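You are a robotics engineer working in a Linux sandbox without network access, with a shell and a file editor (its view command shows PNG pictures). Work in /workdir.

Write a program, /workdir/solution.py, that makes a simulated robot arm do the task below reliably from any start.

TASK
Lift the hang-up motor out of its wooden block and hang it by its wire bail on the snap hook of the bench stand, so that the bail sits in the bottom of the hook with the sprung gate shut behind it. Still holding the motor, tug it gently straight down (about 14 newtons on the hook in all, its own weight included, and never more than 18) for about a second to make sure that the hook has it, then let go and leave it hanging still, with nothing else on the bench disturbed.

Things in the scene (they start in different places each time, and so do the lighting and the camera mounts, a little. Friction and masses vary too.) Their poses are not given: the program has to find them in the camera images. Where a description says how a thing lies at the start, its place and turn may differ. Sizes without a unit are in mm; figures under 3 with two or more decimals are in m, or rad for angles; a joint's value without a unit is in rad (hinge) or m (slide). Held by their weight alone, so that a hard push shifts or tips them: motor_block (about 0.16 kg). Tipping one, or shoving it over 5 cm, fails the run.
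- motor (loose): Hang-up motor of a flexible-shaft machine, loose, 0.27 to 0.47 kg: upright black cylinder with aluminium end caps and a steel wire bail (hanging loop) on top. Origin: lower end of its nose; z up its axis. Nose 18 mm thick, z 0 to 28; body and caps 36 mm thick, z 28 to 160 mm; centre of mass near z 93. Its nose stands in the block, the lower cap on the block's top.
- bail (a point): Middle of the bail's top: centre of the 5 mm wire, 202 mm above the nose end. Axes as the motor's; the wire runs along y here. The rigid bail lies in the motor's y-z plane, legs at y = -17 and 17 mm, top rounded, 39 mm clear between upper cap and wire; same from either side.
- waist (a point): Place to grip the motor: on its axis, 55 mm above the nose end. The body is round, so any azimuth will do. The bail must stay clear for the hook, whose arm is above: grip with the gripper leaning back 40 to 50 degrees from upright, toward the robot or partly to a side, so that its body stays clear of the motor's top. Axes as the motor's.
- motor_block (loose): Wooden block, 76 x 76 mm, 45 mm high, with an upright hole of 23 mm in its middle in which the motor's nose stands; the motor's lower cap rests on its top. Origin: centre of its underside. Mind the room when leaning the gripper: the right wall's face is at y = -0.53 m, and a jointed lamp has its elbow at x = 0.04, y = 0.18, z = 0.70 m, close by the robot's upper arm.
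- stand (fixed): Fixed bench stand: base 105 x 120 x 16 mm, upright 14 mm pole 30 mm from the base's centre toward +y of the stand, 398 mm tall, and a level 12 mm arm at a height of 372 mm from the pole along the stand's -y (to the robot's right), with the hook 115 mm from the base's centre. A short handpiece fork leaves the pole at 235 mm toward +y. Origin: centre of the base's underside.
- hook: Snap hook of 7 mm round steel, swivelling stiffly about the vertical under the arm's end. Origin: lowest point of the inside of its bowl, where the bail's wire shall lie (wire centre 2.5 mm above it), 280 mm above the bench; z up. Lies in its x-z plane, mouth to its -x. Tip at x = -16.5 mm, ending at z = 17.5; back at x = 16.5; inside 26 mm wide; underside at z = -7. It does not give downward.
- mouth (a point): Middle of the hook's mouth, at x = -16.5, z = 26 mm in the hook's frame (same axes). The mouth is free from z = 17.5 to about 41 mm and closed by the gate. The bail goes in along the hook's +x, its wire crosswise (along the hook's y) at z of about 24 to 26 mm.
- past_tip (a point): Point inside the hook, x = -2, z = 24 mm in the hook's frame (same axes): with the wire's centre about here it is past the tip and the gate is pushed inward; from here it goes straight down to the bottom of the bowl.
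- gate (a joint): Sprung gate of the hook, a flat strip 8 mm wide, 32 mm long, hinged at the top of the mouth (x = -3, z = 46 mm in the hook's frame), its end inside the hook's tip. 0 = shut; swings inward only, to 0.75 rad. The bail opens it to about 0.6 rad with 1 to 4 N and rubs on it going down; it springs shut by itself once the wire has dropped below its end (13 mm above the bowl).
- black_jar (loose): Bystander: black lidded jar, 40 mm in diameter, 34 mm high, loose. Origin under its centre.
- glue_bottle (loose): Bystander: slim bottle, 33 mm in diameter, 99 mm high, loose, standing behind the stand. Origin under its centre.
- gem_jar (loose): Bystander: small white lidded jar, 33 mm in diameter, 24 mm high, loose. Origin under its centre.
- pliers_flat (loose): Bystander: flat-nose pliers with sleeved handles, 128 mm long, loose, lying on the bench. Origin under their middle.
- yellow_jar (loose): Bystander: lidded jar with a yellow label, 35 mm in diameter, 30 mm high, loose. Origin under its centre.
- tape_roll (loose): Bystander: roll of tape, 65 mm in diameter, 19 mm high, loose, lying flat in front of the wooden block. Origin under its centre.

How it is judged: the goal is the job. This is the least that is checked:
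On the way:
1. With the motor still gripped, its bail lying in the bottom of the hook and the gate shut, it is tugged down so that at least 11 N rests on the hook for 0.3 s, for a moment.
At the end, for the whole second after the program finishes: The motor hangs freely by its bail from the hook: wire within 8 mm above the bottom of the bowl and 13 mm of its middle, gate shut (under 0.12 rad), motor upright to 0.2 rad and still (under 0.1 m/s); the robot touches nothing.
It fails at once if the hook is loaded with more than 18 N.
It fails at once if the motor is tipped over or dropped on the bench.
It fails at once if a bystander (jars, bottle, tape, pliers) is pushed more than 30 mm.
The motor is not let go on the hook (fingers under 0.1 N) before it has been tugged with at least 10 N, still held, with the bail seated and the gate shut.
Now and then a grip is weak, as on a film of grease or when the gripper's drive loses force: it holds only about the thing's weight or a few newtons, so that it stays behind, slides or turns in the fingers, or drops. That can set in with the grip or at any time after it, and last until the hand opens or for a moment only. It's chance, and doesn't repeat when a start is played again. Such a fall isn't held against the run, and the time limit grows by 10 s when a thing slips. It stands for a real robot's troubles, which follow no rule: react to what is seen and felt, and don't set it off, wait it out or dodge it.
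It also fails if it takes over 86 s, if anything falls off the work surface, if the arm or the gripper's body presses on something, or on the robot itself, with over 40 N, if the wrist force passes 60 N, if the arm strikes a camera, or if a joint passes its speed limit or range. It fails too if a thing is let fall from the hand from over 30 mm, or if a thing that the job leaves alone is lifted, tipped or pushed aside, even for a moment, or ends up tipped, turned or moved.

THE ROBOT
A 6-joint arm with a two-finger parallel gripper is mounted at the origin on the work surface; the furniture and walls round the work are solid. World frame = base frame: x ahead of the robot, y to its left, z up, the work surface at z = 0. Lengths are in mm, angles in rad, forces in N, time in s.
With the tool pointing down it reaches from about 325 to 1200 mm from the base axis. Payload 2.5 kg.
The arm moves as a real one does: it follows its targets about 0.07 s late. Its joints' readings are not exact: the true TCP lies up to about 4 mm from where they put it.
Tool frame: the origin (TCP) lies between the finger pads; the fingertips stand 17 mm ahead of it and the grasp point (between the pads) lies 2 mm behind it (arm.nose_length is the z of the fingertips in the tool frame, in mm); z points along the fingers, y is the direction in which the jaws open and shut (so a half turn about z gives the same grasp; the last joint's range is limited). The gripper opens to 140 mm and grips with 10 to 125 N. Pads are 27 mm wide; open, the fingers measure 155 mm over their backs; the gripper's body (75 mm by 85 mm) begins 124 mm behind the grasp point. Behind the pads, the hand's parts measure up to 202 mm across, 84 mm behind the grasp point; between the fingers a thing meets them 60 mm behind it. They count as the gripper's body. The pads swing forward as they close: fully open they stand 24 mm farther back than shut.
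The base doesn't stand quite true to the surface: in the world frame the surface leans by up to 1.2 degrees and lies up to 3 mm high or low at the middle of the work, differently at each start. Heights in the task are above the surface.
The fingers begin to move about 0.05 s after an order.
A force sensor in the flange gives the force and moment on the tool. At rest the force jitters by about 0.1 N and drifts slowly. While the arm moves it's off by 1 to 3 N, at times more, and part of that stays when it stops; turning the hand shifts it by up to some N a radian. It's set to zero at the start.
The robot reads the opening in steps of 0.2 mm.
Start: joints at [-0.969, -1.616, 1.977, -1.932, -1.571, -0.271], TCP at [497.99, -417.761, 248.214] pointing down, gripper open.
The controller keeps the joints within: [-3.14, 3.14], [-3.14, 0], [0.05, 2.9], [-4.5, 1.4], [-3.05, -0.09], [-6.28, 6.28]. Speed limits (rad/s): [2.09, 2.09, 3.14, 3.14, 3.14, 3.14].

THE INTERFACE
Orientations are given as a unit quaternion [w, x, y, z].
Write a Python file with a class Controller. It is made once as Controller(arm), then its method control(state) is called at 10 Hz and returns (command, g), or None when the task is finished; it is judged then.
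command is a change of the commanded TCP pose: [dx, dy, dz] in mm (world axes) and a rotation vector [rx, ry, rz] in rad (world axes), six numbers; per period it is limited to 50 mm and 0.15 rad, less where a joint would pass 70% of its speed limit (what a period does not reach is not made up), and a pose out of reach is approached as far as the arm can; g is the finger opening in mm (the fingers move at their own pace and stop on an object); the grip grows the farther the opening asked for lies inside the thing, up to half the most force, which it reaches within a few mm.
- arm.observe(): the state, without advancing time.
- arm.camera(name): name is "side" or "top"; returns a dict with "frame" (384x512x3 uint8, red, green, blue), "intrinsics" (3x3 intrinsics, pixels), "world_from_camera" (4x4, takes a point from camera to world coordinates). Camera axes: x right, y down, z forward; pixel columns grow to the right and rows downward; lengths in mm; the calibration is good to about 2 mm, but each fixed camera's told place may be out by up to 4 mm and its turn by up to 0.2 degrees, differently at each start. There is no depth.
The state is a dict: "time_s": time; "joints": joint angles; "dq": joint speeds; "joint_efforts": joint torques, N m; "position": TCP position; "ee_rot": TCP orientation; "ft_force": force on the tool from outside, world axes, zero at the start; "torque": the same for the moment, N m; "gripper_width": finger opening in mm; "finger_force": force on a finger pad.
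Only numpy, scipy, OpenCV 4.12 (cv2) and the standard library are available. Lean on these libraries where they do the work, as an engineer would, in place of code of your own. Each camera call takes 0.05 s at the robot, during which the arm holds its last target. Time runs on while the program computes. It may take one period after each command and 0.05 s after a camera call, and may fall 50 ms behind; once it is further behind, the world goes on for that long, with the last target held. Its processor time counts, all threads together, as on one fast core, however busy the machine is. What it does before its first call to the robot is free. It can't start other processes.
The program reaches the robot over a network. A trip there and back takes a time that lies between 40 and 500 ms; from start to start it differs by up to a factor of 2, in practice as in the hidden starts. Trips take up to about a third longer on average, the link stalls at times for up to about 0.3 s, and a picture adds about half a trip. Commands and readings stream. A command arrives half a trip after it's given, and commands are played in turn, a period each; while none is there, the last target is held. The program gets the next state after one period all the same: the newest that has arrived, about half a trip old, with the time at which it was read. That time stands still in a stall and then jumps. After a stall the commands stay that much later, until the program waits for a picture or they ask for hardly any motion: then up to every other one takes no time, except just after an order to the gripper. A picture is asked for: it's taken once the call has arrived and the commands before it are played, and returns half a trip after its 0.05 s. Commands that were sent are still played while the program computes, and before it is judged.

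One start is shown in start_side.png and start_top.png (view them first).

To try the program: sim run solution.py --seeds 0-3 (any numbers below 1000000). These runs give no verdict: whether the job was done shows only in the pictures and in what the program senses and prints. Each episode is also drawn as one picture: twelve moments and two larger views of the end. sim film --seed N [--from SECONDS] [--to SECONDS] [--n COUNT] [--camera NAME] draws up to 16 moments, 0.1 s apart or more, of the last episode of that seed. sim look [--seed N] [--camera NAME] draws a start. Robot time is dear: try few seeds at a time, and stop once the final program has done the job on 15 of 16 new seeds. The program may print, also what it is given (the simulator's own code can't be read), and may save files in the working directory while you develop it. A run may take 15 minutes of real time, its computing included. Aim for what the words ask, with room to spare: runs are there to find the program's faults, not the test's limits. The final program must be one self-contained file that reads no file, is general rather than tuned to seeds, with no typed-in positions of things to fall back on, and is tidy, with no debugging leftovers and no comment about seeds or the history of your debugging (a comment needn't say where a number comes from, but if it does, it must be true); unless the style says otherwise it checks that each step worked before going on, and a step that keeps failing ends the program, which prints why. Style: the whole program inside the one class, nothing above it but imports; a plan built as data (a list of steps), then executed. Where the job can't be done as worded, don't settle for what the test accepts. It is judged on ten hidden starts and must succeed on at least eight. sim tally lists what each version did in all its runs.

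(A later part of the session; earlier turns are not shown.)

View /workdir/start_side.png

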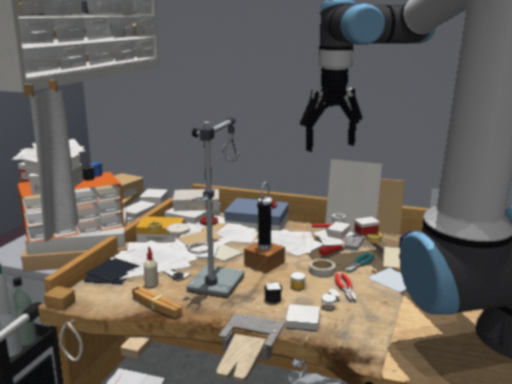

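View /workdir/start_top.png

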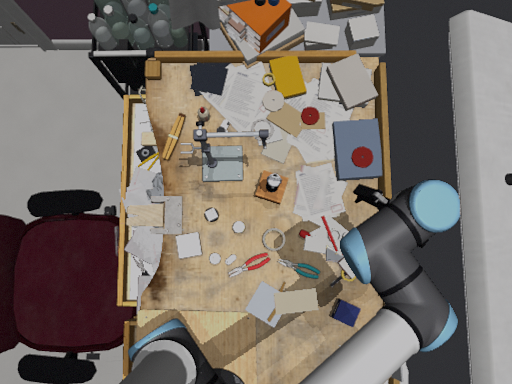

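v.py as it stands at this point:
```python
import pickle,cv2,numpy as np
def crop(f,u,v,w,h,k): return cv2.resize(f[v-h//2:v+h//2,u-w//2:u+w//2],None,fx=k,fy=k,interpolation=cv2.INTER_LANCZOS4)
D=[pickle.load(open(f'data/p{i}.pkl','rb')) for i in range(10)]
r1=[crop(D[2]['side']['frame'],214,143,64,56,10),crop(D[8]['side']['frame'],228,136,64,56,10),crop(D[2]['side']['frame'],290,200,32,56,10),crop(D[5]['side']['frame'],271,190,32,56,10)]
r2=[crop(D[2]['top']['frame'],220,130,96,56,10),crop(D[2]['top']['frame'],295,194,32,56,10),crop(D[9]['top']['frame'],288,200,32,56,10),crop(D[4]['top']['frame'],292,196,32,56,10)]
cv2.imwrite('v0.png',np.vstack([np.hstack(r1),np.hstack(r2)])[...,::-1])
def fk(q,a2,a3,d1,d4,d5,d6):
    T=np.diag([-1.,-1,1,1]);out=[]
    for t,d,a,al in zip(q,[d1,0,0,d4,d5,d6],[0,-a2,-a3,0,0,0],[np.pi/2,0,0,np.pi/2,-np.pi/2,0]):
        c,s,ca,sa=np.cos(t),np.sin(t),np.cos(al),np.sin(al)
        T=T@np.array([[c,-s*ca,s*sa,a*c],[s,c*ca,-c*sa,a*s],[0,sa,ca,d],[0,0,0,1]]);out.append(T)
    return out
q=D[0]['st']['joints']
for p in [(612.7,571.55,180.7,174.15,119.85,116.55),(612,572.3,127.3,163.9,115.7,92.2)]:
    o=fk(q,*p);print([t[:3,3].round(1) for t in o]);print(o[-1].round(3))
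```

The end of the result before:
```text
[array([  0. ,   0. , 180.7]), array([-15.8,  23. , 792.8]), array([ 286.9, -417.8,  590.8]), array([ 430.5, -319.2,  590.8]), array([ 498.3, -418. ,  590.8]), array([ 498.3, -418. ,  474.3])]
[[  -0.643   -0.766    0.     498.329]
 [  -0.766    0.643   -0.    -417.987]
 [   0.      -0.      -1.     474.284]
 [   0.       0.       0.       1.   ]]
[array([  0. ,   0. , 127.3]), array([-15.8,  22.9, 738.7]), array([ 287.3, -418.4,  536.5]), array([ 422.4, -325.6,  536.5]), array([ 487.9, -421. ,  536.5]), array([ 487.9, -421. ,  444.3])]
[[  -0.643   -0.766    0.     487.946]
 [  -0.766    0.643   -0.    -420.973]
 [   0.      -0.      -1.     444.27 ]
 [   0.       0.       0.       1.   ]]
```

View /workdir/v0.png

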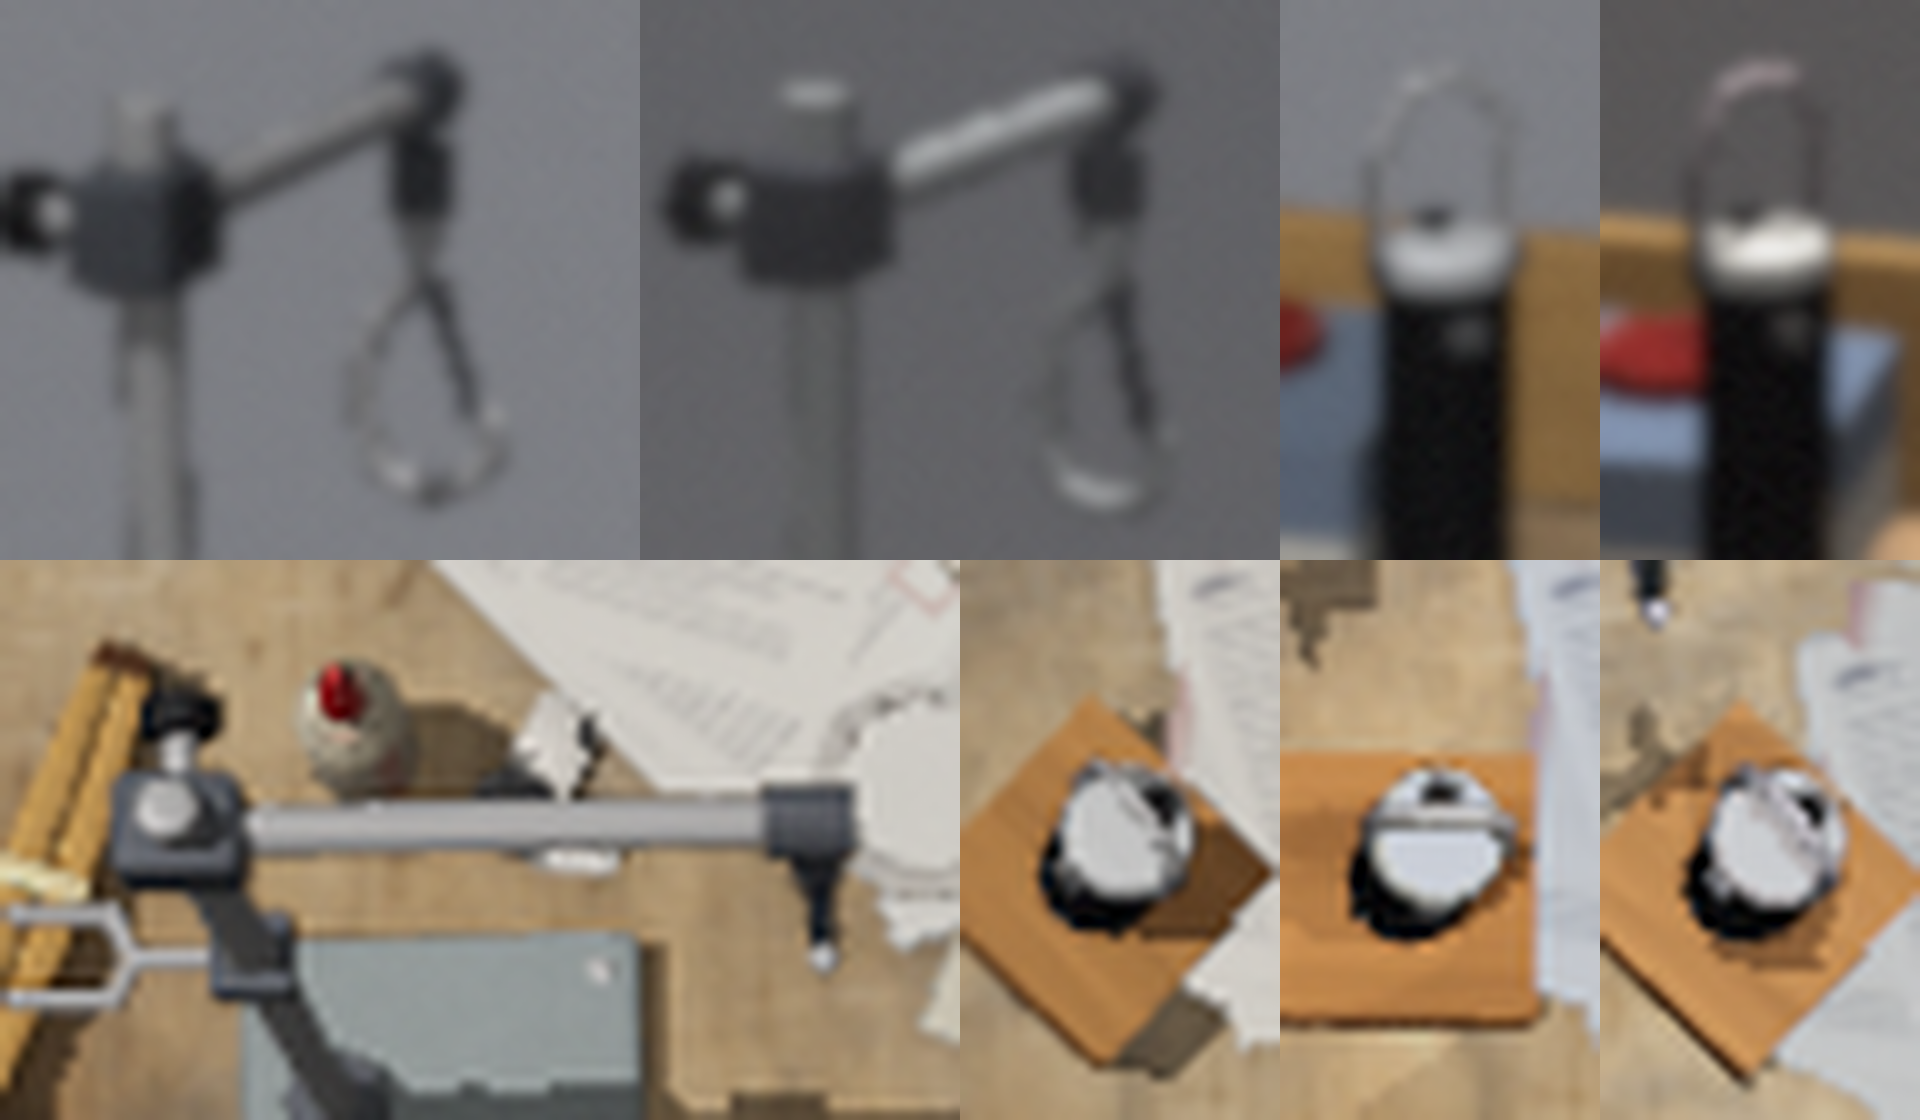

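```bash
cd /workdir; cat > vis.py <<'E'
import cv2
import numpy as np
from scipy.optimize import approx_fprime, least_squares
from scipy.spatial.transform import Rotation as Rot

class V:
    BLUR = {"side": 0.9, "top": 0.5}
    SUB = 3
    S=dict(slr=8.5,sl0=-9.,sl1=11.,swr=7.,sw0=62.,sw1=82.,neck=50.,back=18.,bx=2.,gx0=-3.,gx1=-13.,gr=2.5,tip=14.,
           cap=150.,stx=10.,str=4.,sth=166.,br=17.,capr=18.,bodr=18.,bail=202.)
    @staticmethod
    def wire(points, radius, material):
        return [(a, b, radius, material, True) for a, b in zip(points[:-1], points[1:])]
    def motor_parts(self, p):
        S=self.S
        arc = [(0, 17*np.cos(a), S['bail']-S['br']+S['br']*np.sin(a)) for a in np.linspace(0, np.pi, 7)]
        parts = self.wire([(0, 17, 156)] + arc + [(0, -17, 156)], 2.5, "steel")
        parts += [((0,0,S['cap']),(0,0,160),S['capr'],"alu",False), ((0,0,self.low),(0,0,S['cap']),S['bodr'],"black",False),
                  ((S['stx'],0,160),(S['stx'],0,S['sth']),S['str'],"black",False)]
        return [(np.subtract(a,(0,0,160)),np.subtract(b,(0,0,160)),*r) for a,b,*r in parts]
    low=40
    def hook_parts(self, p):
        S=self.S
        bowl = [(16.5*np.cos(a), 0, 13+16.5*np.sin(a)) for a in np.linspace(np.pi, 2*np.pi, 7)]
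        parts = self.wire([(-16.5,0,S['tip'])]+bowl+[(16.5,0,S['back']),(S['bx'],0,S['neck']),(0,0,S['sw0'])],3.5,"steel")
        arm=np.array([-np.sin(p[7]-p[3]),np.cos(p[7]-p[3]),0]);top=np.array([0,0,92.])
        parts += [((S['gx0'],0,46),(S['gx1'],0,16),S['gr'],"gate",True),((0,0,S['sw0']),(0,0,S['sw1']),S['swr'],"dark",False),
                  ((0,0,S['sw1']),top,3.5,"dark",False),
                  (top+S['sl0']*arm,top+S['sl1']*arm,S['slr'],"dark",False),(top,top+100*arm,6,"steel",False)]
        return parts
    @staticmethod
    def turn(p):
        return Rot.from_rotvec([p[4],p[5],0])*Rot.from_rotvec([0,0,p[3]])
    @staticmethod
    def project(cam, points):
        T=cam["world_from_camera"]
        q=(points-T[:3,3])@T[:3,:3]@cam["intrinsics"].T
        return q[...,:2]/q[...,2:]
    def placed(self, model, p, name):
        parts=model(p)
        ends=np.array([q[:2] for q in parts],float)@self.turn(p).as_matrix().T+p[:3]
        ends[...,0]+=p[6]*(0.5 if name=="top" else -0.5)
        return parts,ends
    def window(self,cam,name,model,poses):
        uv=np.concatenate([self.project(cam,self.placed(model,p,name)[1]).reshape(-1,2) for p in poses])
        size=cam["frame"].shape[1::-1]
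        lo=np.clip(uv.min(0)-15,0,np.subtract(size,8)).astype(int);hi=np.clip(uv.max(0)+16,lo+8,size).astype(int)
        u,v=[(np.arange(a*self.SUB,b*self.SUB)+0.5)/self.SUB-0.5 for a,b in zip(lo,hi)]
        rays=np.dstack([*np.meshgrid(u,v),np.ones((len(v),len(u)))])@np.linalg.inv(cam["intrinsics"]).T@cam["world_from_camera"][:3,:3].T
        rays/=np.linalg.norm(rays,axis=2,keepdims=True)
        w=dict(cam=cam,name=name,lo=lo,rays=rays,image=cam["frame"][lo[1]:hi[1],lo[0]:hi[0]].astype(np.float32))
        cover=np.max([self.render(w,model,p)[0] for p in poses],axis=0)
        hole=cv2.dilate((cover>0.1).astype(np.uint8),np.ones((3,3),np.uint8))
        w["back"]=cv2.inpaint(w["image"].astype(np.uint8),hole,2,cv2.INPAINT_NS).astype(np.float32)
        w["used"]=hole>0
        # clutter
        known=1-hole.astype(np.float32)
        g=lambda a:cv2.GaussianBlur(a,(0,0),2.5)
        k=g(known)+1e-6
        var=g(known*(w["image"]**2).mean(2))/k-((g(known[...,None]*w["image"])/k[...,None])**2).mean(2)
        w["weight"]=(1/np.sqrt(self.N[name]**2+np.clip(var,0,None)*(1-cover)**2*0.5))[w["used"]]
        return w
    N={'side':4.,'top':10.}
    def render(self,w,model,p):
        parts,ends=self.placed(model,p,w["name"])
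        eye=w["cam"]["world_from_camera"][:3,3]
        uv=(self.project(w["cam"],ends)-w["lo"]+0.5)*self.SUB
        shape=w["rays"].shape[:2]
        depth=np.full(shape,np.inf);normal=np.zeros(shape+(3,),np.float32);label=np.full(shape,-1)
        materials=sorted({q[3] for q in parts})
        for (_,_,r,material,rounded),(a,b),px in zip(parts,ends-eye,uv):
            pad=1.2*r*self.SUB*w["cam"]["intrinsics"][0,0]/np.linalg.norm(a)+1
            lo,hi=np.maximum([px.min(0)-pad,px.max(0)+pad+1],0).astype(int)
            box=np.s_[lo[1]:hi[1],lo[0]:hi[0]]
            d=w["rays"][box]
            L=np.linalg.norm(b-a);u=(b-a)/L
            du,da,au=d@u,d@a,a@u
            if rounded:
                s=np.clip((da*du-au)/(1-du**2+1e-12),0,L)
                mid=da+s*du
                h=r*r-(a@a+2*s*au+s*s-mid**2)
                t=mid-np.sqrt(np.abs(h));hit=h>0;flat=np.zeros_like(hit)
            else:
                A,B=1-du**2+1e-12,da-du*au
                h=B*B-A*(a@a-au*au-r*r);root=np.sqrt(np.abs(h))
                f0,f1=au/(du+1e-12),(au+L)/(du+1e-12)
                t=np.maximum((B-root)/A,np.minimum(f0,f1))
                hit=(h>0)&(t<np.minimum((B+root)/A,np.maximum(f0,f1)));flat=t>(B-root)/A
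            hit&=t<depth[box]
            q=t[hit,None]*d[hit]-a
            n=q-np.clip(q@u,0,L)[:,None]*u
            n/=np.linalg.norm(n,axis=1,keepdims=True)+1e-9
            n[flat[hit]]=u*np.sign(-au)
            depth[box][hit]=t[hit];normal[box][hit]=n;label[box][hit]=materials.index(material)
        iy,ix=np.nonzero(label>=0)
        x,y,z=(normal[iy,ix]@w["cam"]["world_from_camera"][:3,:3]).T
        terms=np.stack([np.ones_like(x),x,y,z+0.7,x*y,x*x-y*y,x*(z+.7),y*(z+.7)],1)*self.RIDGE
        H,W=w["image"].shape[:2];K=terms.shape[1]
        index=(((iy//self.SUB)*W+ix//self.SUB)*len(materials)+label[iy,ix])[:,None]*K+np.arange(K)
        basis=np.bincount(index.ravel(),terms.ravel(),H*W*len(materials)*K).reshape(H,W,-1).astype(np.float32)/self.SUB**2
        basis=cv2.GaussianBlur(basis,(5,5),self.BLUR[w["name"]])
        return basis[...,::K].sum(2)/self.RIDGE[0],basis
    RIDGE=np.array([300,50,50,30,20,20,20,20.])
    def misfit(self,w,model,p,show=False):
        cover,basis=self.render(w,model,p)
        rest=(w["image"]-(1-cover[...,None])*w["back"])
        A=basis[w["used"]]*w["weight"][:,None];b=rest[w["used"]]*w["weight"][:,None]
        k=np.ones(len(b),np.float32)
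        for _ in range(2):
            c=np.linalg.solve((A.T*k)@A+np.eye(A.shape[1])*3,(A.T*k)@b)
            e=b-A@c
            k=1/np.sqrt(1+(e**2).mean(1)/4)
        if show: return w["image"]-rest+basis@c
        m=(e**2).mean(1,keepdims=True)/4+1e-9
        return (e*np.sqrt(np.log1p(m)/m/3)).ravel()
    STEP=np.array([.8,.8,.8,.06,.012,.012,1.2,.015])
    def fit(self,cams,model,p,spread,passes=2,nfev=5):
        start=np.array(p,float);p=start.copy();step=self.STEP[:len(p)]
        for _ in range(passes):
            ws=[self.window(c,n,model,[p]) for n,c in cams.items()]
            f=lambda x:np.concatenate([self.misfit(w,model,p+x*step) for w in ws]+[2*(p+x*step-start)/spread])
            r=least_squares(f,np.zeros(len(p)),lambda x:approx_fprime(x,f,0.7),x_scale=4.,max_nfev=nfev,xtol=.02,ftol=2e-3)
            p=p+r.x*step
        self.ws=ws
        return p,np.mean(r.fun**2)*3
    def scan(self,cams,model,poses):
        ws=[self.window(c,n,model,poses) for n,c in cams.items()]
        cost=[sum(np.sum(self.misfit(w,model,p)**2) for w in ws) for p in poses]
        self.cost=np.array(cost)
        return poses[np.argmin(cost)]
    def search(self,cams,marks,yaws):
        x,y=np.meshgrid(np.arange(350,1000,4.),np.arange(-480,300,4.))
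        best=(-np.inf,)
        gray={n:cv2.GaussianBlur(np.log(c["frame"].max(2)+20.).astype(np.float32),(0,0),1.2) for n,c in cams.items()}
        out=[]
        for yaw in yaws:
            R=Rot.from_rotvec([0,0,yaw]);score=0
            for n,pairs in marks.items():
                cam=cams[n];T=cam["world_from_camera"];P=cam["intrinsics"]@np.linalg.inv(T)[:3]
                G=np.array([[4,0,350],[0,4,-480],[0,0,0],[0,0,1.]])
                def tone(q):
                    G2=G.copy();G2[:3,2]+=R.apply(q)
                    return cv2.warpPerspective(gray[n],P@G2,x.shape[::-1],flags=cv2.INTER_LINEAR|cv2.WARP_INVERSE_MAP,borderMode=cv2.BORDER_REPLICATE)
                s=np.mean([np.tanh((tone(b)-tone(a))/0.4) for a,b in pairs],axis=0)
                score=score+cv2.GaussianBlur(cv2.dilate(s,np.ones((3,3))),(0,0),1)/len(marks)
            out.append(score)
        out=np.array(out);k,i,j=np.unravel_index(out.argmax(),out.shape)
        m=out.max(0);m[max(i-8,0):i+9,max(j-8,0):j+9]=-1
        return x[i,j],y[i,j],yaws[k],out.max(),m.max()
    def find_motor(self,cams):
        side=[((0,0,z),(s*27,0,z)) for z in (75,100,125,150) for s in (-1,1)]+[((0,0,150),(0,0,178))]*3+[((0,0,80),(0,0,25))]
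        top=[((r*np.cos(a),r*np.sin(a),177),(0,0,177)) for r in (26,) for a in np.linspace(0,2*np.pi,8,endpoint=False)]
        return self.search(cams,dict(side=side,top=top),[0.])
    def find_stand(self,cams):
        top=[((0,0,372),q) for q in [(18,0,372),(0,-20,372),(-18,15,372),(0,25,372),(0,40,372)]]
        top+=[((0,130,385),(0,115,372)),((-10,145,385),(0,145,398)),((0,156,385),(0,145,398)),((36,145,372),(36,167,372)),((36,145,372),(36,123,372)),((0,145,235),(0,100,372))]
        side=[((0,145,370),q) for q in [(0,145,402),(22,145,345),(-22,145,345)]]+[((0,0,352),(s*18,0,345)) for s in (-1,1)]+[((36,145,372),(36,145,395)),((36,145,372),(36,145,350))]
        return self.search(cams,dict(side=side,top=top),np.arange(-.6,.61,.06))
E
cat > t1.py <<'E'
import pickle,time,cv2,numpy as np
from vis import V
np.set_printoptions(precision=2,suppress=True,linewidth=150)
v=V()
for i in range(10):
    d=pickle.load(open(f'data/p{i}.pkl','rb'));cams={n:d[n] for n in ('side','top')}
    t=time.process_time();print(i,np.array(v.find_motor(cams)),np.array(v.find_stand(cams)),time.process_time()-t)
E
export OMP_NUM_THREADS=1 OPENBLAS_NUM_THREADS=1; python3 t1.py
```

```text
0 [ 574.   -168.      0.      0.68    0.68] [ 670.   -112.      0.18    0.84    0.62] 0.350303904
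1 [ 582.   -152.      0.      0.87    0.65] [ 662.   -116.     -0.06    0.87    0.69] 0.33971091100000006
2 [ 554.   -204.      0.      0.78    0.69] [ 682.   -104.     -0.      0.91    0.7 ] 0.35195922700000004
3 [ 558.   -268.      0.      0.8     0.63] [ 614.   -104.      0.18    0.84    0.64] 0.3144261119999998
4 [ 574.   -200.      0.      0.73    0.7 ] [ 634.   -168.      0.12    0.83    0.59] 0.3069376460000002
5 [ 586.   -204.      0.      0.79    0.65] [ 682.   -120.      0.06    0.88    0.68] 0.3765115600000004
6 [ 622.   -228.      0.      0.76    0.66] [ 706.   -104.      0.24    0.83    0.6 ] 0.44800806400000015
7 [ 586.   -228.      0.      0.79    0.69] [686.   -68.     0.06   0.87   0.71] 0.4243605320000001
8 [ 610.   -152.      0.      0.75    0.63] [650.   -92.    -0.     0.71   0.6 ] 0.319812239
9 [ 546.   -192.      0.      0.73    0.57] [ 622.   -136.      0.06    0.88    0.63] 0.41602926200000034
```

```bash
cd /workdir; cat > t2.py <<'E'
import pickle,time,cv2,numpy as np
from vis import V
np.set_printoptions(precision=2,suppress=True,linewidth=170)
v=V();rows=[];P=[]
def tile(model,p):
    o=[]
    for w in v.ws:
        m=v.misfit(w,model,p,True);im=w['image']
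        a=np.hstack([im[5:-5,5:-5],m[5:-5,5:-5],(128+2*(im-m))[5:-5,5:-5]]).clip(0,255).astype(np.uint8)
        k=min(390/a.shape[1],270/a.shape[0]);a=cv2.resize(a,None,fx=k,fy=k,interpolation=cv2.INTER_CUBIC)
        c=np.zeros((272,392,3),np.uint8);c[:a.shape[0],:a.shape[1]]=a;o.append(c)
    return o
for i in range(10):
    d=pickle.load(open(f'data/p{i}.pkl','rb'));cams={n:d[n] for n in ('side','top')}
    m=v.find_motor(cams);s=v.find_stand(cams)
    t=time.process_time()
    ph,c=v.fit(cams,v.hook_parts,[s[0],s[1],280,s[2],0,0,0,s[2]],np.array([15,15,10,.4,.012,.012,8,.1]),passes=3)
    print(i,'hook',ph,c,time.process_time()-t);o=tile(v.hook_parts,ph)
    t=time.process_time()
    sp=np.array([15,15,10,.5,.02,.02,8])
    pm,c=v.fit(cams,v.motor_parts,[m[0],m[1],177,0,0,0,ph[6]],sp,passes=1)
    pm=v.scan(cams,v.motor_parts,[pm*[1,1,1,0,1,1,1]+[0,0,0,a,0,0,0] for a in np.arange(-np.pi,np.pi,np.pi/12)]);print((v.cost-v.cost.min()).round())
    pm,c=v.fit(cams,v.motor_parts,pm,sp)
    print(i,'motor',pm,c,time.process_time()-t);o+=tile(v.motor_parts,pm)
    rows.append(np.hstack(o));P.append((ph,pm))
pickle.dump(P,open('P.pkl','wb'))
cv2.imwrite('v0.png',np.vstack(rows[:5])[...,::-1]);cv2.imwrite('v1.png',np.vstack(rows[5:])[...,::-1])
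E
export OMP_NUM_THREADS=1 OPENBLAS_NUM_THREADS=1; python3 t2.py
```

View /workdir/v0.png

```text
0 hook [ 668.31 -109.47  280.7     0.38    0.01   -0.01    2.97    0.15] 0.7735950867593233 1.53050307
[119. 125.  85.  61.  16. 122. 166. 166. 184. 127.  87.  29.  21.  51.  36.  15.   0.  83. 120. 163. 201. 200. 125.  81.]
0 motor [ 576.49 -169.59  183.62    1.06   -0.01    0.06    6.62] 2.257359794911343 1.930676177
1 hook [ 664.65 -115.76  276.09    0.09    0.02    0.02    2.89   -0.07] 0.8266192729935109 1.4932078180000001
[217. 453. 384. 257. 303. 365. 512. 475. 492. 458. 309.   0. 161. 410. 320. 314. 321. 395. 496. 479. 499. 459. 368. 104.]
1 motor [ 585.56 -150.37  177.6    -0.19    0.03   -0.01    3.37] 2.1933621780014803 1.2309679100000004
2 hook [ 687.5  -103.36  274.87    0.09    0.03   -0.      0.64   -0.  ] 1.1359806698154822 1.1949461970000002
[313. 283. 299. 187. 205. 247. 257. 226. 197. 171. 167. 186. 215. 198. 227. 190.  88.   0.  58.  93. 135. 132. 190. 324.]
2 motor [ 555.5  -203.63  174.89    1.31    0.     -0.01    1.35] 2.202125926289251 0.9468793140000002
3 hook [ 613.52 -103.63  282.16    0.27    0.03   -0.01    0.39    0.16] 0.9325309736144478 0.8633395660000005
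[246. 552. 519. 394. 368. 321. 339. 427. 445. 377. 158.   0.  79. 274. 235. 251. 255. 257. 413. 548. 580. 581. 467. 233.]
3 motor [ 564.65 -266.6   178.42   -0.08   -0.02   -0.04   -1.27] 1.7109956779867832 1.441813291999999
4 hook [ 635.85 -166.96  278.72    0.24    0.03    0.01   -3.46    0.13] 0.9197280857808325 0.7714736300000009
[503. 556. 575. 407. 329. 210.  62.  43.   0.  29. 294. 363. 488. 583. 555. 495. 328. 209. 173. 192. 251. 298. 427. 488.]
4 motor [ 574.93 -199.73  177.11   -1.01   -0.01    0.01   -3.64] 1.937552522433819 0.8576409219999999
5 hook [ 682.7  -119.13  279.46    0.07    0.02   -0.01    0.7     0.03] 1.037680183874576 0.710902505
[623. 753. 726. 586. 492. 451. 342. 264.  68.   0. 214. 428. 490. 591. 581. 531. 424. 431. 414. 375. 302. 323. 414. 526.]
5 motor [ 587.59 -204.06  177.94   -0.79   -0.01   -0.01    1.05] 2.2822510878351503 0.9349288350000009
6 hook [ 709.09 -101.9   282.01    0.16    0.02    0.03    1.51    0.25] 0.9081521308676263 1.5075755280000003
[299. 318. 288. 266. 151.  80.  17.  48.  90. 155. 148. 204. 291. 321. 277. 254. 166.  83.   8.   0.   9.  71.  60. 198.]
6 motor [ 626.58 -223.25  186.81    2.09   -0.06   -0.      0.14] 1.7829694679629269 1.7261045670000001
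7 hook [687.25 -66.37 283.89   0.02   0.02  -0.    -0.09   0.04] 1.0163091727521687 1.2126889789999993
[614. 922. 973. 680. 755. 851. 774. 719. 653. 484. 209.   0. 250. 577. 619. 414. 441. 609. 712. 769. 823. 739. 523. 278.]
7 motor [ 588.44 -227.99  177.45   -0.26    0.01   -0.01    1.59] 1.683812816677238 1.3829007000000004
8 hook [652.18 -90.43 275.69  -0.17   0.06   0.03   3.27  -0.02] 1.5003113228317222 1.4002673819999991
[ 72. 176. 183.  90. 183. 298. 351. 364. 339. 307. 253.   0.   4. 222. 239. 196. 223. 306. 317. 306. 294. 287. 259.  93.]
8 motor [ 613.04 -151.14  176.25   -0.18   -0.      0.02    2.87] 2.1805749287954423 1.420950212000001
9 hook [ 622.36 -135.    284.11    0.02    0.02    0.01    1.69    0.06] 1.094317059210233 1.4154065439999997
[227. 671. 622. 557. 692. 718. 645. 614. 597. 495. 320.   0.  59. 466. 509. 405. 429. 505. 605. 667. 777. 759. 549. 222.]
9 motor [ 549.78 -192.82  180.32   -0.09   -0.01    0.      0.49] 1.5132140325462267 1.4322914349999998
```

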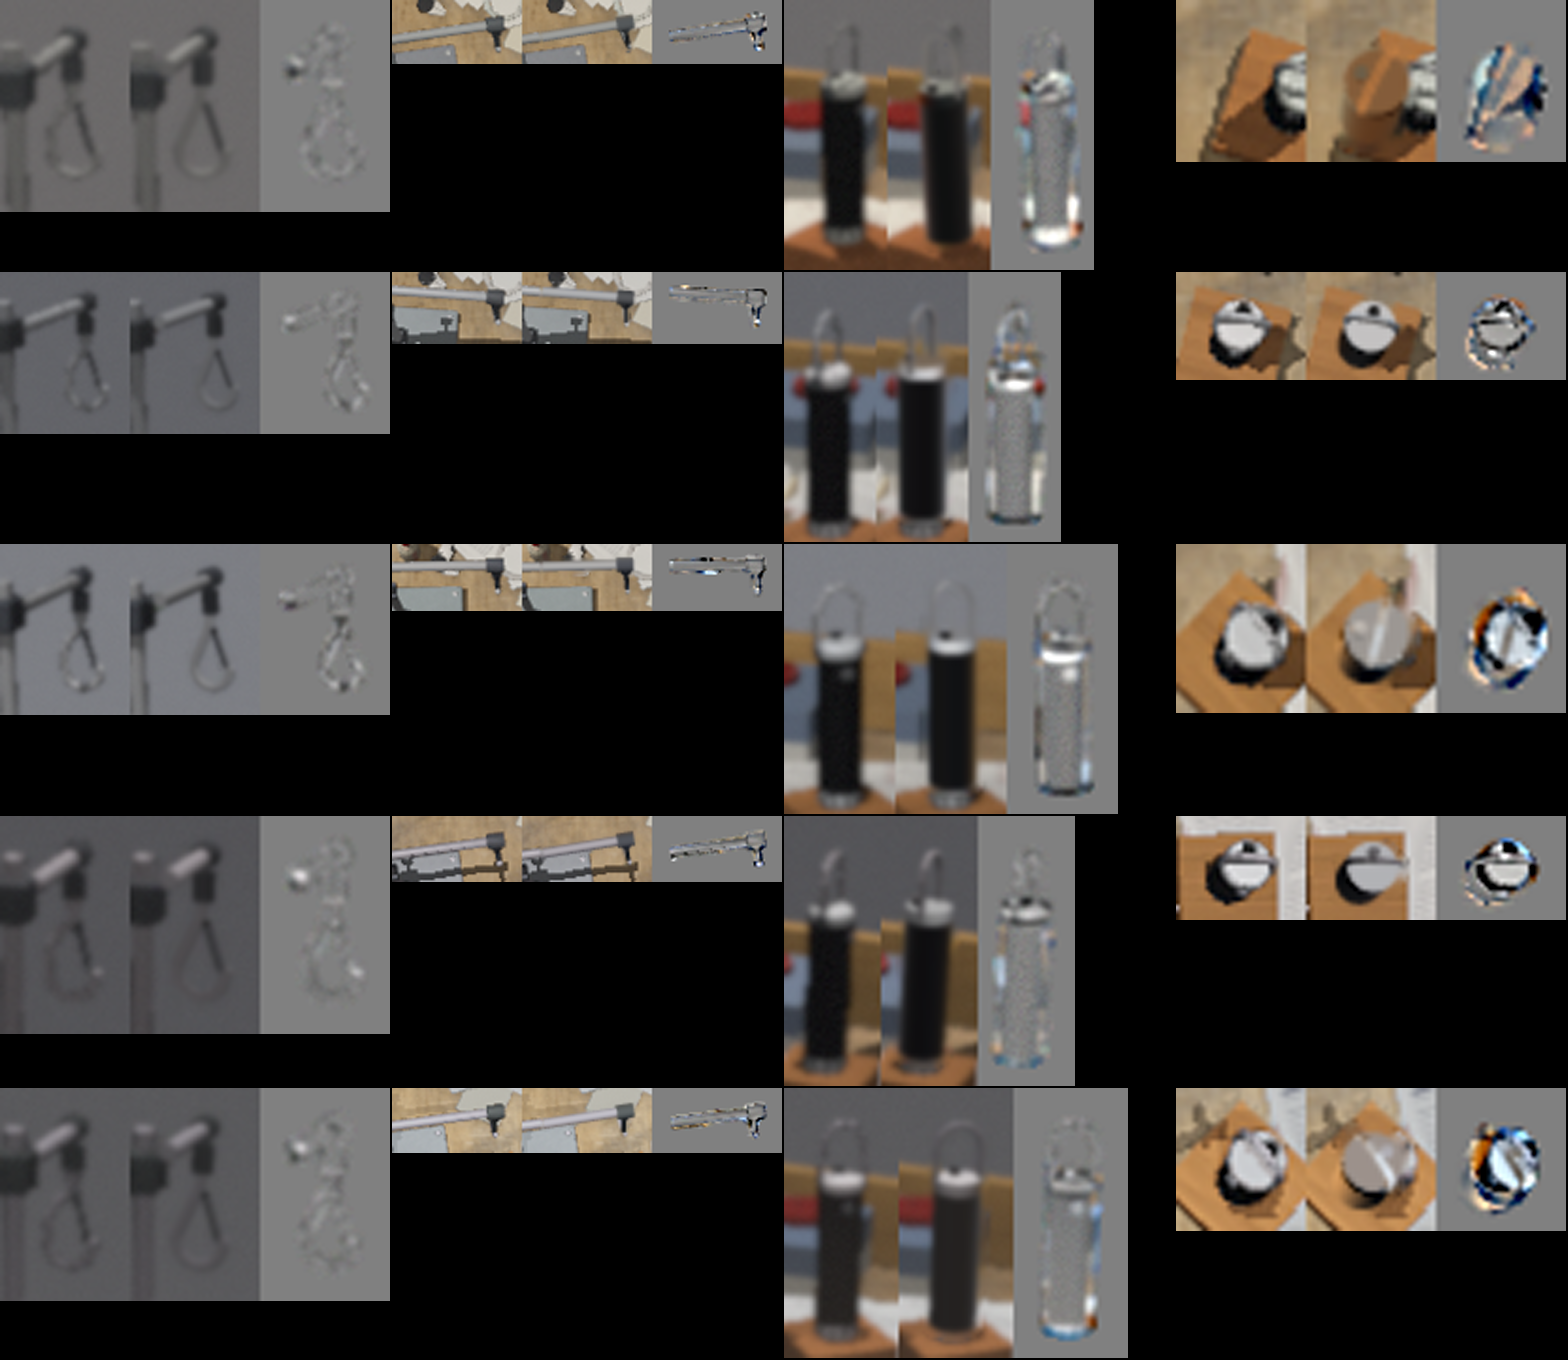

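```bash
cd /workdir; python3 - <<'E'
s=open('vis.py').read()
s=s.replace('''parts += [((0,0,S['cap']),(0,0,160),S['capr'],"alu",False), ((0,0,self.low)''','''parts += [((0,0,S['cap']),(0,0,S['cap1']),S['capr'],"alu",False),((0,0,S['cap1']),(0,0,S['cap2']),S['domer'],"dome",False),((0,0,28),(0,0,S['low']),18,"alu",False), ((0,0,S['low'])''')
s=s.replace("cap=150.,","cap=146.,cap1=155.,cap2=160.,domer=15.,low=38.,")
s=s.replace('''cv2.GaussianBlur(np.log(c["frame"].max(2)+20.).astype(np.float32),(0,0),1.2) for''','''cv2.GaussianBlur(self.tones(c["frame"]),(0,0),1.2) for''')
s=s.replace('''    def search(''','''    @staticmethod
    def tones(frame):
        r,g,b=np.log(frame+20.).astype(np.float32).transpose(2,0,1)
        return np.dstack([2*np.maximum(r,g),2*np.exp(-((r-g-0.4)/0.13)**2-((g-b-0.42)/0.25)**2)])
    def search(''')
s=s.replace("def tone(q):","def tone(q,k):").replace("warpPerspective(gray[n],","warpPerspective(gray[n][...,k],")
s=s.replace("np.tanh((tone(b)-tone(a))/0.4) for a,b in pairs","np.tanh(tone(b,k)-tone(a,k)) for a,b,k in pairs")
s=s.replace('''        return self.search(cams,dict(side=side,top=top),[0.])''','''        ring=[(30*np.cos(a),30*np.sin(a)) for a in np.linspace(0,2*np.pi,8,endpoint=False)]
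        side=[(*q,0) for q in side]+[((0,0,100),(x,y,40),1) for x,y in ring[:5]]
        top=[(*q,0) for q in top]+[((0,0,177),(x,y,45),1) for x,y in ring]
        return self.search(cams,dict(side=side,top=top),[0.])''')
s=s.replace("dict(side=side,top=top),np.arange","dict(side=[(*q,0) for q in side],top=[(*q,0) for q in top]),np.arange")
s=s.replace("k=min(390","k=min(390")
open('vis.py','w').write(s)
s=open('t2.py').read()
s=s.replace("im=w['image']\n","im=w['image']\n        if im.shape[1]>60 and w['name']=='top': im=im[:,-40:];m=m[:,-40:]\n")
open('t2.py','w').write(s)
E
export OMP_NUM_THREADS=1 OPENBLAS_NUM_THREADS=1; python3 t1.py; python3 t2.py | grep -v '^\['
cat > cal.py <<'E'
import pickle,sys,numpy as np
from vis import V
from scipy.optimize import least_squares,approx_fprime
from multiprocessing import Pool
np.set_printoptions(precision=2,suppress=True,linewidth=170)
P=pickle.load(open('P.pkl','rb'))
K=[['slr','sl0','sl1','swr','sw0','sw1','neck','back','bx','gx0','gx1','gr','tip'],['cap','cap1','cap2','domer','low','stx','str','sth','br','capr','bodr']]
def one(a):
    i,which,S,B,p=a
    v=V();v.S=dict(S);v.BLUR=dict(B)
    d=pickle.load(open(f'data/p{i}.pkl','rb'));cams={n:d[n] for n in ('side','top')}
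    model=[v.hook_parts,v.motor_parts][which]
    p=p.copy();p[4:6]=0
    sp=[np.array([15,15,10,.4,.012,.012,8,.1]),np.array([15,15,10,.5,.012,.012,8])][which]
    p,c=v.fit(cams,model,p,sp);n=len(p);ws=v.ws
    def f(x):
        v.S=dict(S)
        for k,dx in zip(K[which],x[n:]):v.S[k]+=dx
        v.BLUR={'side':B['side']+.1*x[-2],'top':B['top']+.1*x[-1]}
        return np.concatenate([v.misfit(w,model,p+x[:n]*v.STEP[:n]) for w in ws]+[2*(p+x[:n]*v.STEP[:n])[4:6]/.008])
    x=np.zeros(n+len(K[which])+2)
    J=np.array([(f(x+e*.5)-f(x-e*.5)) for e in np.eye(len(x))]).T;r=f(x)
    Q,_=np.linalg.qr(J[:,:n]);Js=J[:,n:]-Q@(Q.T@J[:,n:])
    return p,c,Js.T@Js,Js.T@r
with Pool(4) as pool:
  for which in (0,1):
    S=dict(V.S);B=dict(V.BLUR);ps=[p[which] for p in P]
    for it in range(8):
        o=pool.map(one,[(i,which,S,B,ps[i]) for i in range(len(P))]);ps=[q[0] for q in o]
        H=sum(q[2] for q in o);g=sum(q[3] for q in o);dx=-1.5*np.linalg.solve(H+np.eye(len(g))*10,g).clip(-1.5,1.5)
        for k,d in zip(K[which],dx):S[k]+=d
        B['side']+=.1*dx[-2];B['top']+=.1*dx[-1]
        print(np.mean([q[1] for q in o]).round(3),{k:round(float(S[k]),1) for k in K[which]},np.array(list(B.values())))
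    print(np.array(ps))
E
python3 cal.py
```

```text
0 [ 578.   -204.      0.      0.75    0.59] [ 666.   -112.      0.18    0.78    0.59] 0.669803532
1 [ 582.   -148.      0.      0.8     0.55] [ 662.   -116.     -0.06    0.81    0.63] 0.658727464
2 [ 554.   -200.      0.      0.75    0.53] [ 682.   -104.     -0.      0.87    0.65] 0.6299227950000001
3 [ 562.   -268.      0.      0.76    0.5 ] [ 614.   -104.      0.18    0.78    0.61] 0.6903154649999999
4 [ 574.   -204.      0.      0.69    0.41] [ 638.   -168.      0.18    0.75    0.56] 0.605898577
5 [ 586.   -204.      0.      0.78    0.57] [ 682.   -120.      0.06    0.83    0.63] 0.6128672480000001
6 [ 642.   -264.      0.      0.63    0.47] [ 706.   -104.      0.24    0.76    0.56] 0.6336699049999996
7 [ 586.   -228.      0.      0.76    0.45] [686.   -68.     0.06   0.82   0.66] 0.6111328409999999
8 [ 610.   -148.      0.      0.69    0.48] [650.   -92.    -0.     0.65   0.56] 0.6099960819999994
9 [ 546.   -192.      0.      0.71    0.54] [ 622.   -140.      0.06    0.81    0.59] 0.620837946
0 hook [ 665.96 -110.12  280.6     0.29    0.01    0.01    1.57    0.14] 0.6627598972071895 1.694314582
0 motor [ 579.93 -203.69  182.18   -0.31   -0.01    0.02    1.31] 1.4959482922060383 2.128069526
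1 hook [ 664.65 -115.76  276.09    0.09    0.02    0.02    2.89   -0.07] 0.8266192729935109 1.500677766
1 motor [ 583.56 -146.93  176.92   -0.23    0.01   -0.01    3.1 ] 2.0978466576519095 1.601855638
2 hook [ 687.5  -103.36  274.87    0.09    0.03   -0.      0.64   -0.  ] 1.1359806698154822 1.3746985980000002
2 motor [ 555.24 -199.75  174.9     1.58    0.01   -0.01    3.19] 1.8469065807738727 1.433153828
3 hook [ 613.52 -103.63  282.16    0.27    0.03   -0.01    0.39    0.16] 0.9325309736144478 0.8592578149999994
3 motor [ 566.01 -268.73  179.18   -0.02   -0.01   -0.03    0.53] 1.3379647606288172 1.9242073860000009
4 hook [ 637.82 -165.84  278.78    0.28    0.04   -0.     -2.12    0.15] 1.1694491827424125 1.1336627819999983
4 motor [ 576.64 -204.11  180.11   -1.04   -0.02    0.01   -3.31] 1.517343968202774 1.1867206370000005
5 hook [ 682.7  -119.13  279.46    0.07    0.02   -0.01    0.7     0.03] 1.037680183874576 0.9958525890000018
5 motor [ 588.1  -204.24  179.08   -0.78   -0.01   -0.01    1.14] 1.952562688379457 1.7925411249999996
6 hook [ 709.09 -101.9   282.01    0.16    0.02    0.03    1.51    0.25] 0.9081521308676263 1.7004584519999995
6 motor [ 643.08 -265.    180.57   -0.74   -0.01    0.01    2.03] 1.2447047359699175 1.5482445250000012
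7 hook [687.25 -66.37 283.89   0.02   0.02  -0.    -0.09   0.04] 1.0163091727521687 1.6437302230000022
7 motor [ 588.3  -229.18  178.75   -0.26    0.01   -0.01    0.95] 1.3829987443331815 2.0638201480000014
8 hook [652.18 -90.43 275.69  -0.17   0.06   0.03   3.27  -0.02] 1.5003113228317222 1.5497917310000027
8 motor [ 611.45 -147.58  176.69   -0.23   -0.      0.01    3.28] 2.5612311879274374 1.5630745990000037
9 hook [ 622.36 -136.11  284.03    0.02    0.01    0.01    1.21    0.06] 1.0975562003105213 1.8609239829999993
9 motor [ 550.05 -193.02  184.14   -0.02   -0.01    0.      0.73] 1.3395279689241344 2.1990507920000013
0.956 {'slr': 8.3, 'sl0': -10.2, 'sl1': 11.2, 'swr': 7.5, 'sw0': 63.3, 'sw1': 82.0, 'neck': 49.9, 'back': 18.8, 'bx': 2.7, 'gx0': -3.9, 'gx1': -12.1, 'gr': 3.0, 'tip': 13.4} [1.03 0.56]
0.808 {'slr': 8.3, 'sl0': -10.5, 'sl1': 11.1, 'swr': 7.9, 'sw0': 63.9, 'sw1': 82.1, 'neck': 49.8, 'back': 19.7, 'bx': 3.4, 'gx0': -3.9, 'gx1': -11.9, 'gr': 3.3, 'tip': 12.9} [0.98 0.53]
0.791 {'slr': 8.3, 'sl0': -10.8, 'sl1': 10.6, 'swr': 7.8, 'sw0': 63.9, 'sw1': 82.2, 'neck': 49.2, 'back': 20.7, 'bx': 3.5, 'gx0': -4.1, 'gx1': -11.9, 'gr': 3.4, 'tip': 12.0} [0.99 0.55]
0.788 {'slr': 8.3, 'sl0': -11.1, 'sl1': 10.5, 'swr': 7.9, 'sw0': 64.0, 'sw1': 82.2, 'neck': 49.1, 'back': 21.5, 'bx': 3.5, 'gx0': -4.3, 'gx1': -12.1, 'gr': 3.5, 'tip': 12.2} [0.99 0.55]
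0.785 {'slr': 8.3, 'sl0': -11.3, 'sl1': 10.2, 'swr': 7.7, 'sw0': 63.9, 'sw1': 82.1, 'neck': 49.0, 'back': 22.0, 'bx': 3.5, 'gx0': -4.4, 'gx1': -12.4, 'gr': 3.4, 'tip': 12.4} [1.   0.55]
0.787 {'slr': 8.2, 'sl0': -11.8, 'sl1': 9.9, 'swr': 8.0, 'sw0': 64.1, 'sw1': 82.4, 'neck': 48.1, 'back': 22.7, 'bx': 3.8, 'gx0': -4.5, 'gx1': -12.5, 'gr': 3.5, 'tip': 12.5} [1.   0.56]
0.789 {'slr': 8.2, 'sl0': -11.9, 'sl1': 9.8, 'swr': 7.9, 'sw0': 64.0, 'sw1': 82.5, 'neck': 48.7, 'back': 23.5, 'bx': 3.4, 'gx0': -4.5, 'gx1': -12.6, 'gr': 3.5, 'tip': 12.0} [0.99 0.55]
0.786 {'slr': 8.1, 'sl0': -12.0, 'sl1': 9.6, 'swr': 7.8, 'sw0': 64.0, 'sw1': 82.5, 'neck': 48.8, 'back': 23.9, 'bx': 3.5, 'gx0': -4.7, 'gx1': -12.6, 'gr': 3.5, 'tip': 12.2} [0.99 0.56]
[[ 665.41 -108.54  280.75    0.44    0.      0.01    1.76    0.13]
 [ 667.6  -113.94  275.69    0.33    0.01   -0.      6.01   -0.06]
 [ 688.63  -99.92  275.09    0.34    0.03   -0.01    2.16    0.01]
 [ 612.34 -101.41  282.31    0.51    0.03   -0.01    0.67    0.15]
 [ 636.45 -165.46  278.26    0.45    0.02   -0.     -3.42    0.12]
 [ 682.83 -116.08  279.48    0.3     0.03   -0.01    1.35    0.04]
 [ 710.64  -99.52  281.99    0.41    0.02   -0.      3.29    0.25]
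 [ 686.93  -63.06  284.2     0.28    0.03   -0.      1.12    0.05]
 [ 653.92  -90.01  271.59    0.04   -0.      0.      7.29   -0.03]
 [ 622.6  -134.31  284.4     0.21    0.      0.      2.62    0.03]]
1.679 {'cap': 146.8, 'cap1': 155.0, 'cap2': 161.3, 'domer': 14.7, 'low': 39.4, 'stx': 9.5, 'str': 4.0, 'sth': 166.7, 'br': 17.6, 'capr': 17.6, 'bodr': 17.1} [1.12 0.6 ]
1.383 {'cap': 147.7, 'cap1': 154.8, 'cap2': 163.2, 'domer': 14.4, 'low': 39.5, 'stx': 9.3, 'str': 4.9, 'sth': 166.4, 'br': 18.6, 'capr': 17.8, 'bodr': 16.6} [1.18 0.65]
1.307 {'cap': 148.0, 'cap1': 154.8, 'cap2': 164.9, 'domer': 14.4, 'low': 39.6, 'stx': 9.5, 'str': 5.1, 'sth': 167.2, 'br': 19.6, 'capr': 17.7, 'bodr': 16.6} [1.13 0.68]
1.273 {'cap': 147.7, 'cap1': 154.6, 'cap2': 165.0, 'domer': 14.3, 'low': 39.3, 'stx': 9.0, 'str': 5.1, 'sth': 167.1, 'br': 20.2, 'capr': 17.8, 'bodr': 16.5} [1.13 0.69]
1.269 {'cap': 147.9, 'cap1': 154.9, 'cap2': 165.3, 'domer': 14.4, 'low': 39.3, 'stx': 9.2, 'str': 5.5, 'sth': 167.0, 'br': 20.8, 'capr': 17.6, 'bodr': 16.7} [1.11 0.72]
1.27 {'cap': 147.9, 'cap1': 154.9, 'cap2': 165.3, 'domer': 14.3, 'low': 39.3, 'stx': 9.1, 'str': 5.0, 'sth': 167.3, 'br': 21.5, 'capr': 17.7, 'bodr': 16.7} [1.12 0.76]
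1.258 {'cap': 148.3, 'cap1': 155.2, 'cap2': 165.5, 'domer': 14.1, 'low': 39.6, 'stx': 9.3, 'str': 5.1, 'sth': 167.4, 'br': 21.8, 'capr': 17.9, 'bodr': 16.6} [1.11 0.77]
1.262 {'cap': 148.1, 'cap1': 155.3, 'cap2': 165.5, 'domer': 14.3, 'low': 39.6, 'stx': 9.0, 'str': 5.0, 'sth': 167.5, 'br': 22.0, 'capr': 17.9, 'bodr': 16.7} [1.12 0.79]
[[ 580.22 -203.23  180.75   -0.35    0.      0.02    0.18]
 [ 587.5  -150.02  173.14   -0.07    0.02   -0.      4.52]
 [ 558.27 -196.59  172.83    1.72   -0.01   -0.01    8.17]
 [ 567.36 -268.99  177.8    -0.      0.02   -0.01    1.41]
 [ 578.07 -203.19  179.02   -0.9    -0.      0.01   -2.13]
 [ 589.71 -201.11  178.67   -0.71    0.     -0.      4.76]
 [ 644.07 -263.96  179.6    -0.65   -0.01    0.01    3.93]
 [ 589.11 -228.95  178.4    -0.2     0.01   -0.01    2.11]
 [ 614.64 -149.24  171.02   -0.02    0.02    0.02    4.86]
 [ 549.74 -192.22  183.98   -0.06    0.     -0.      0.92]]
```

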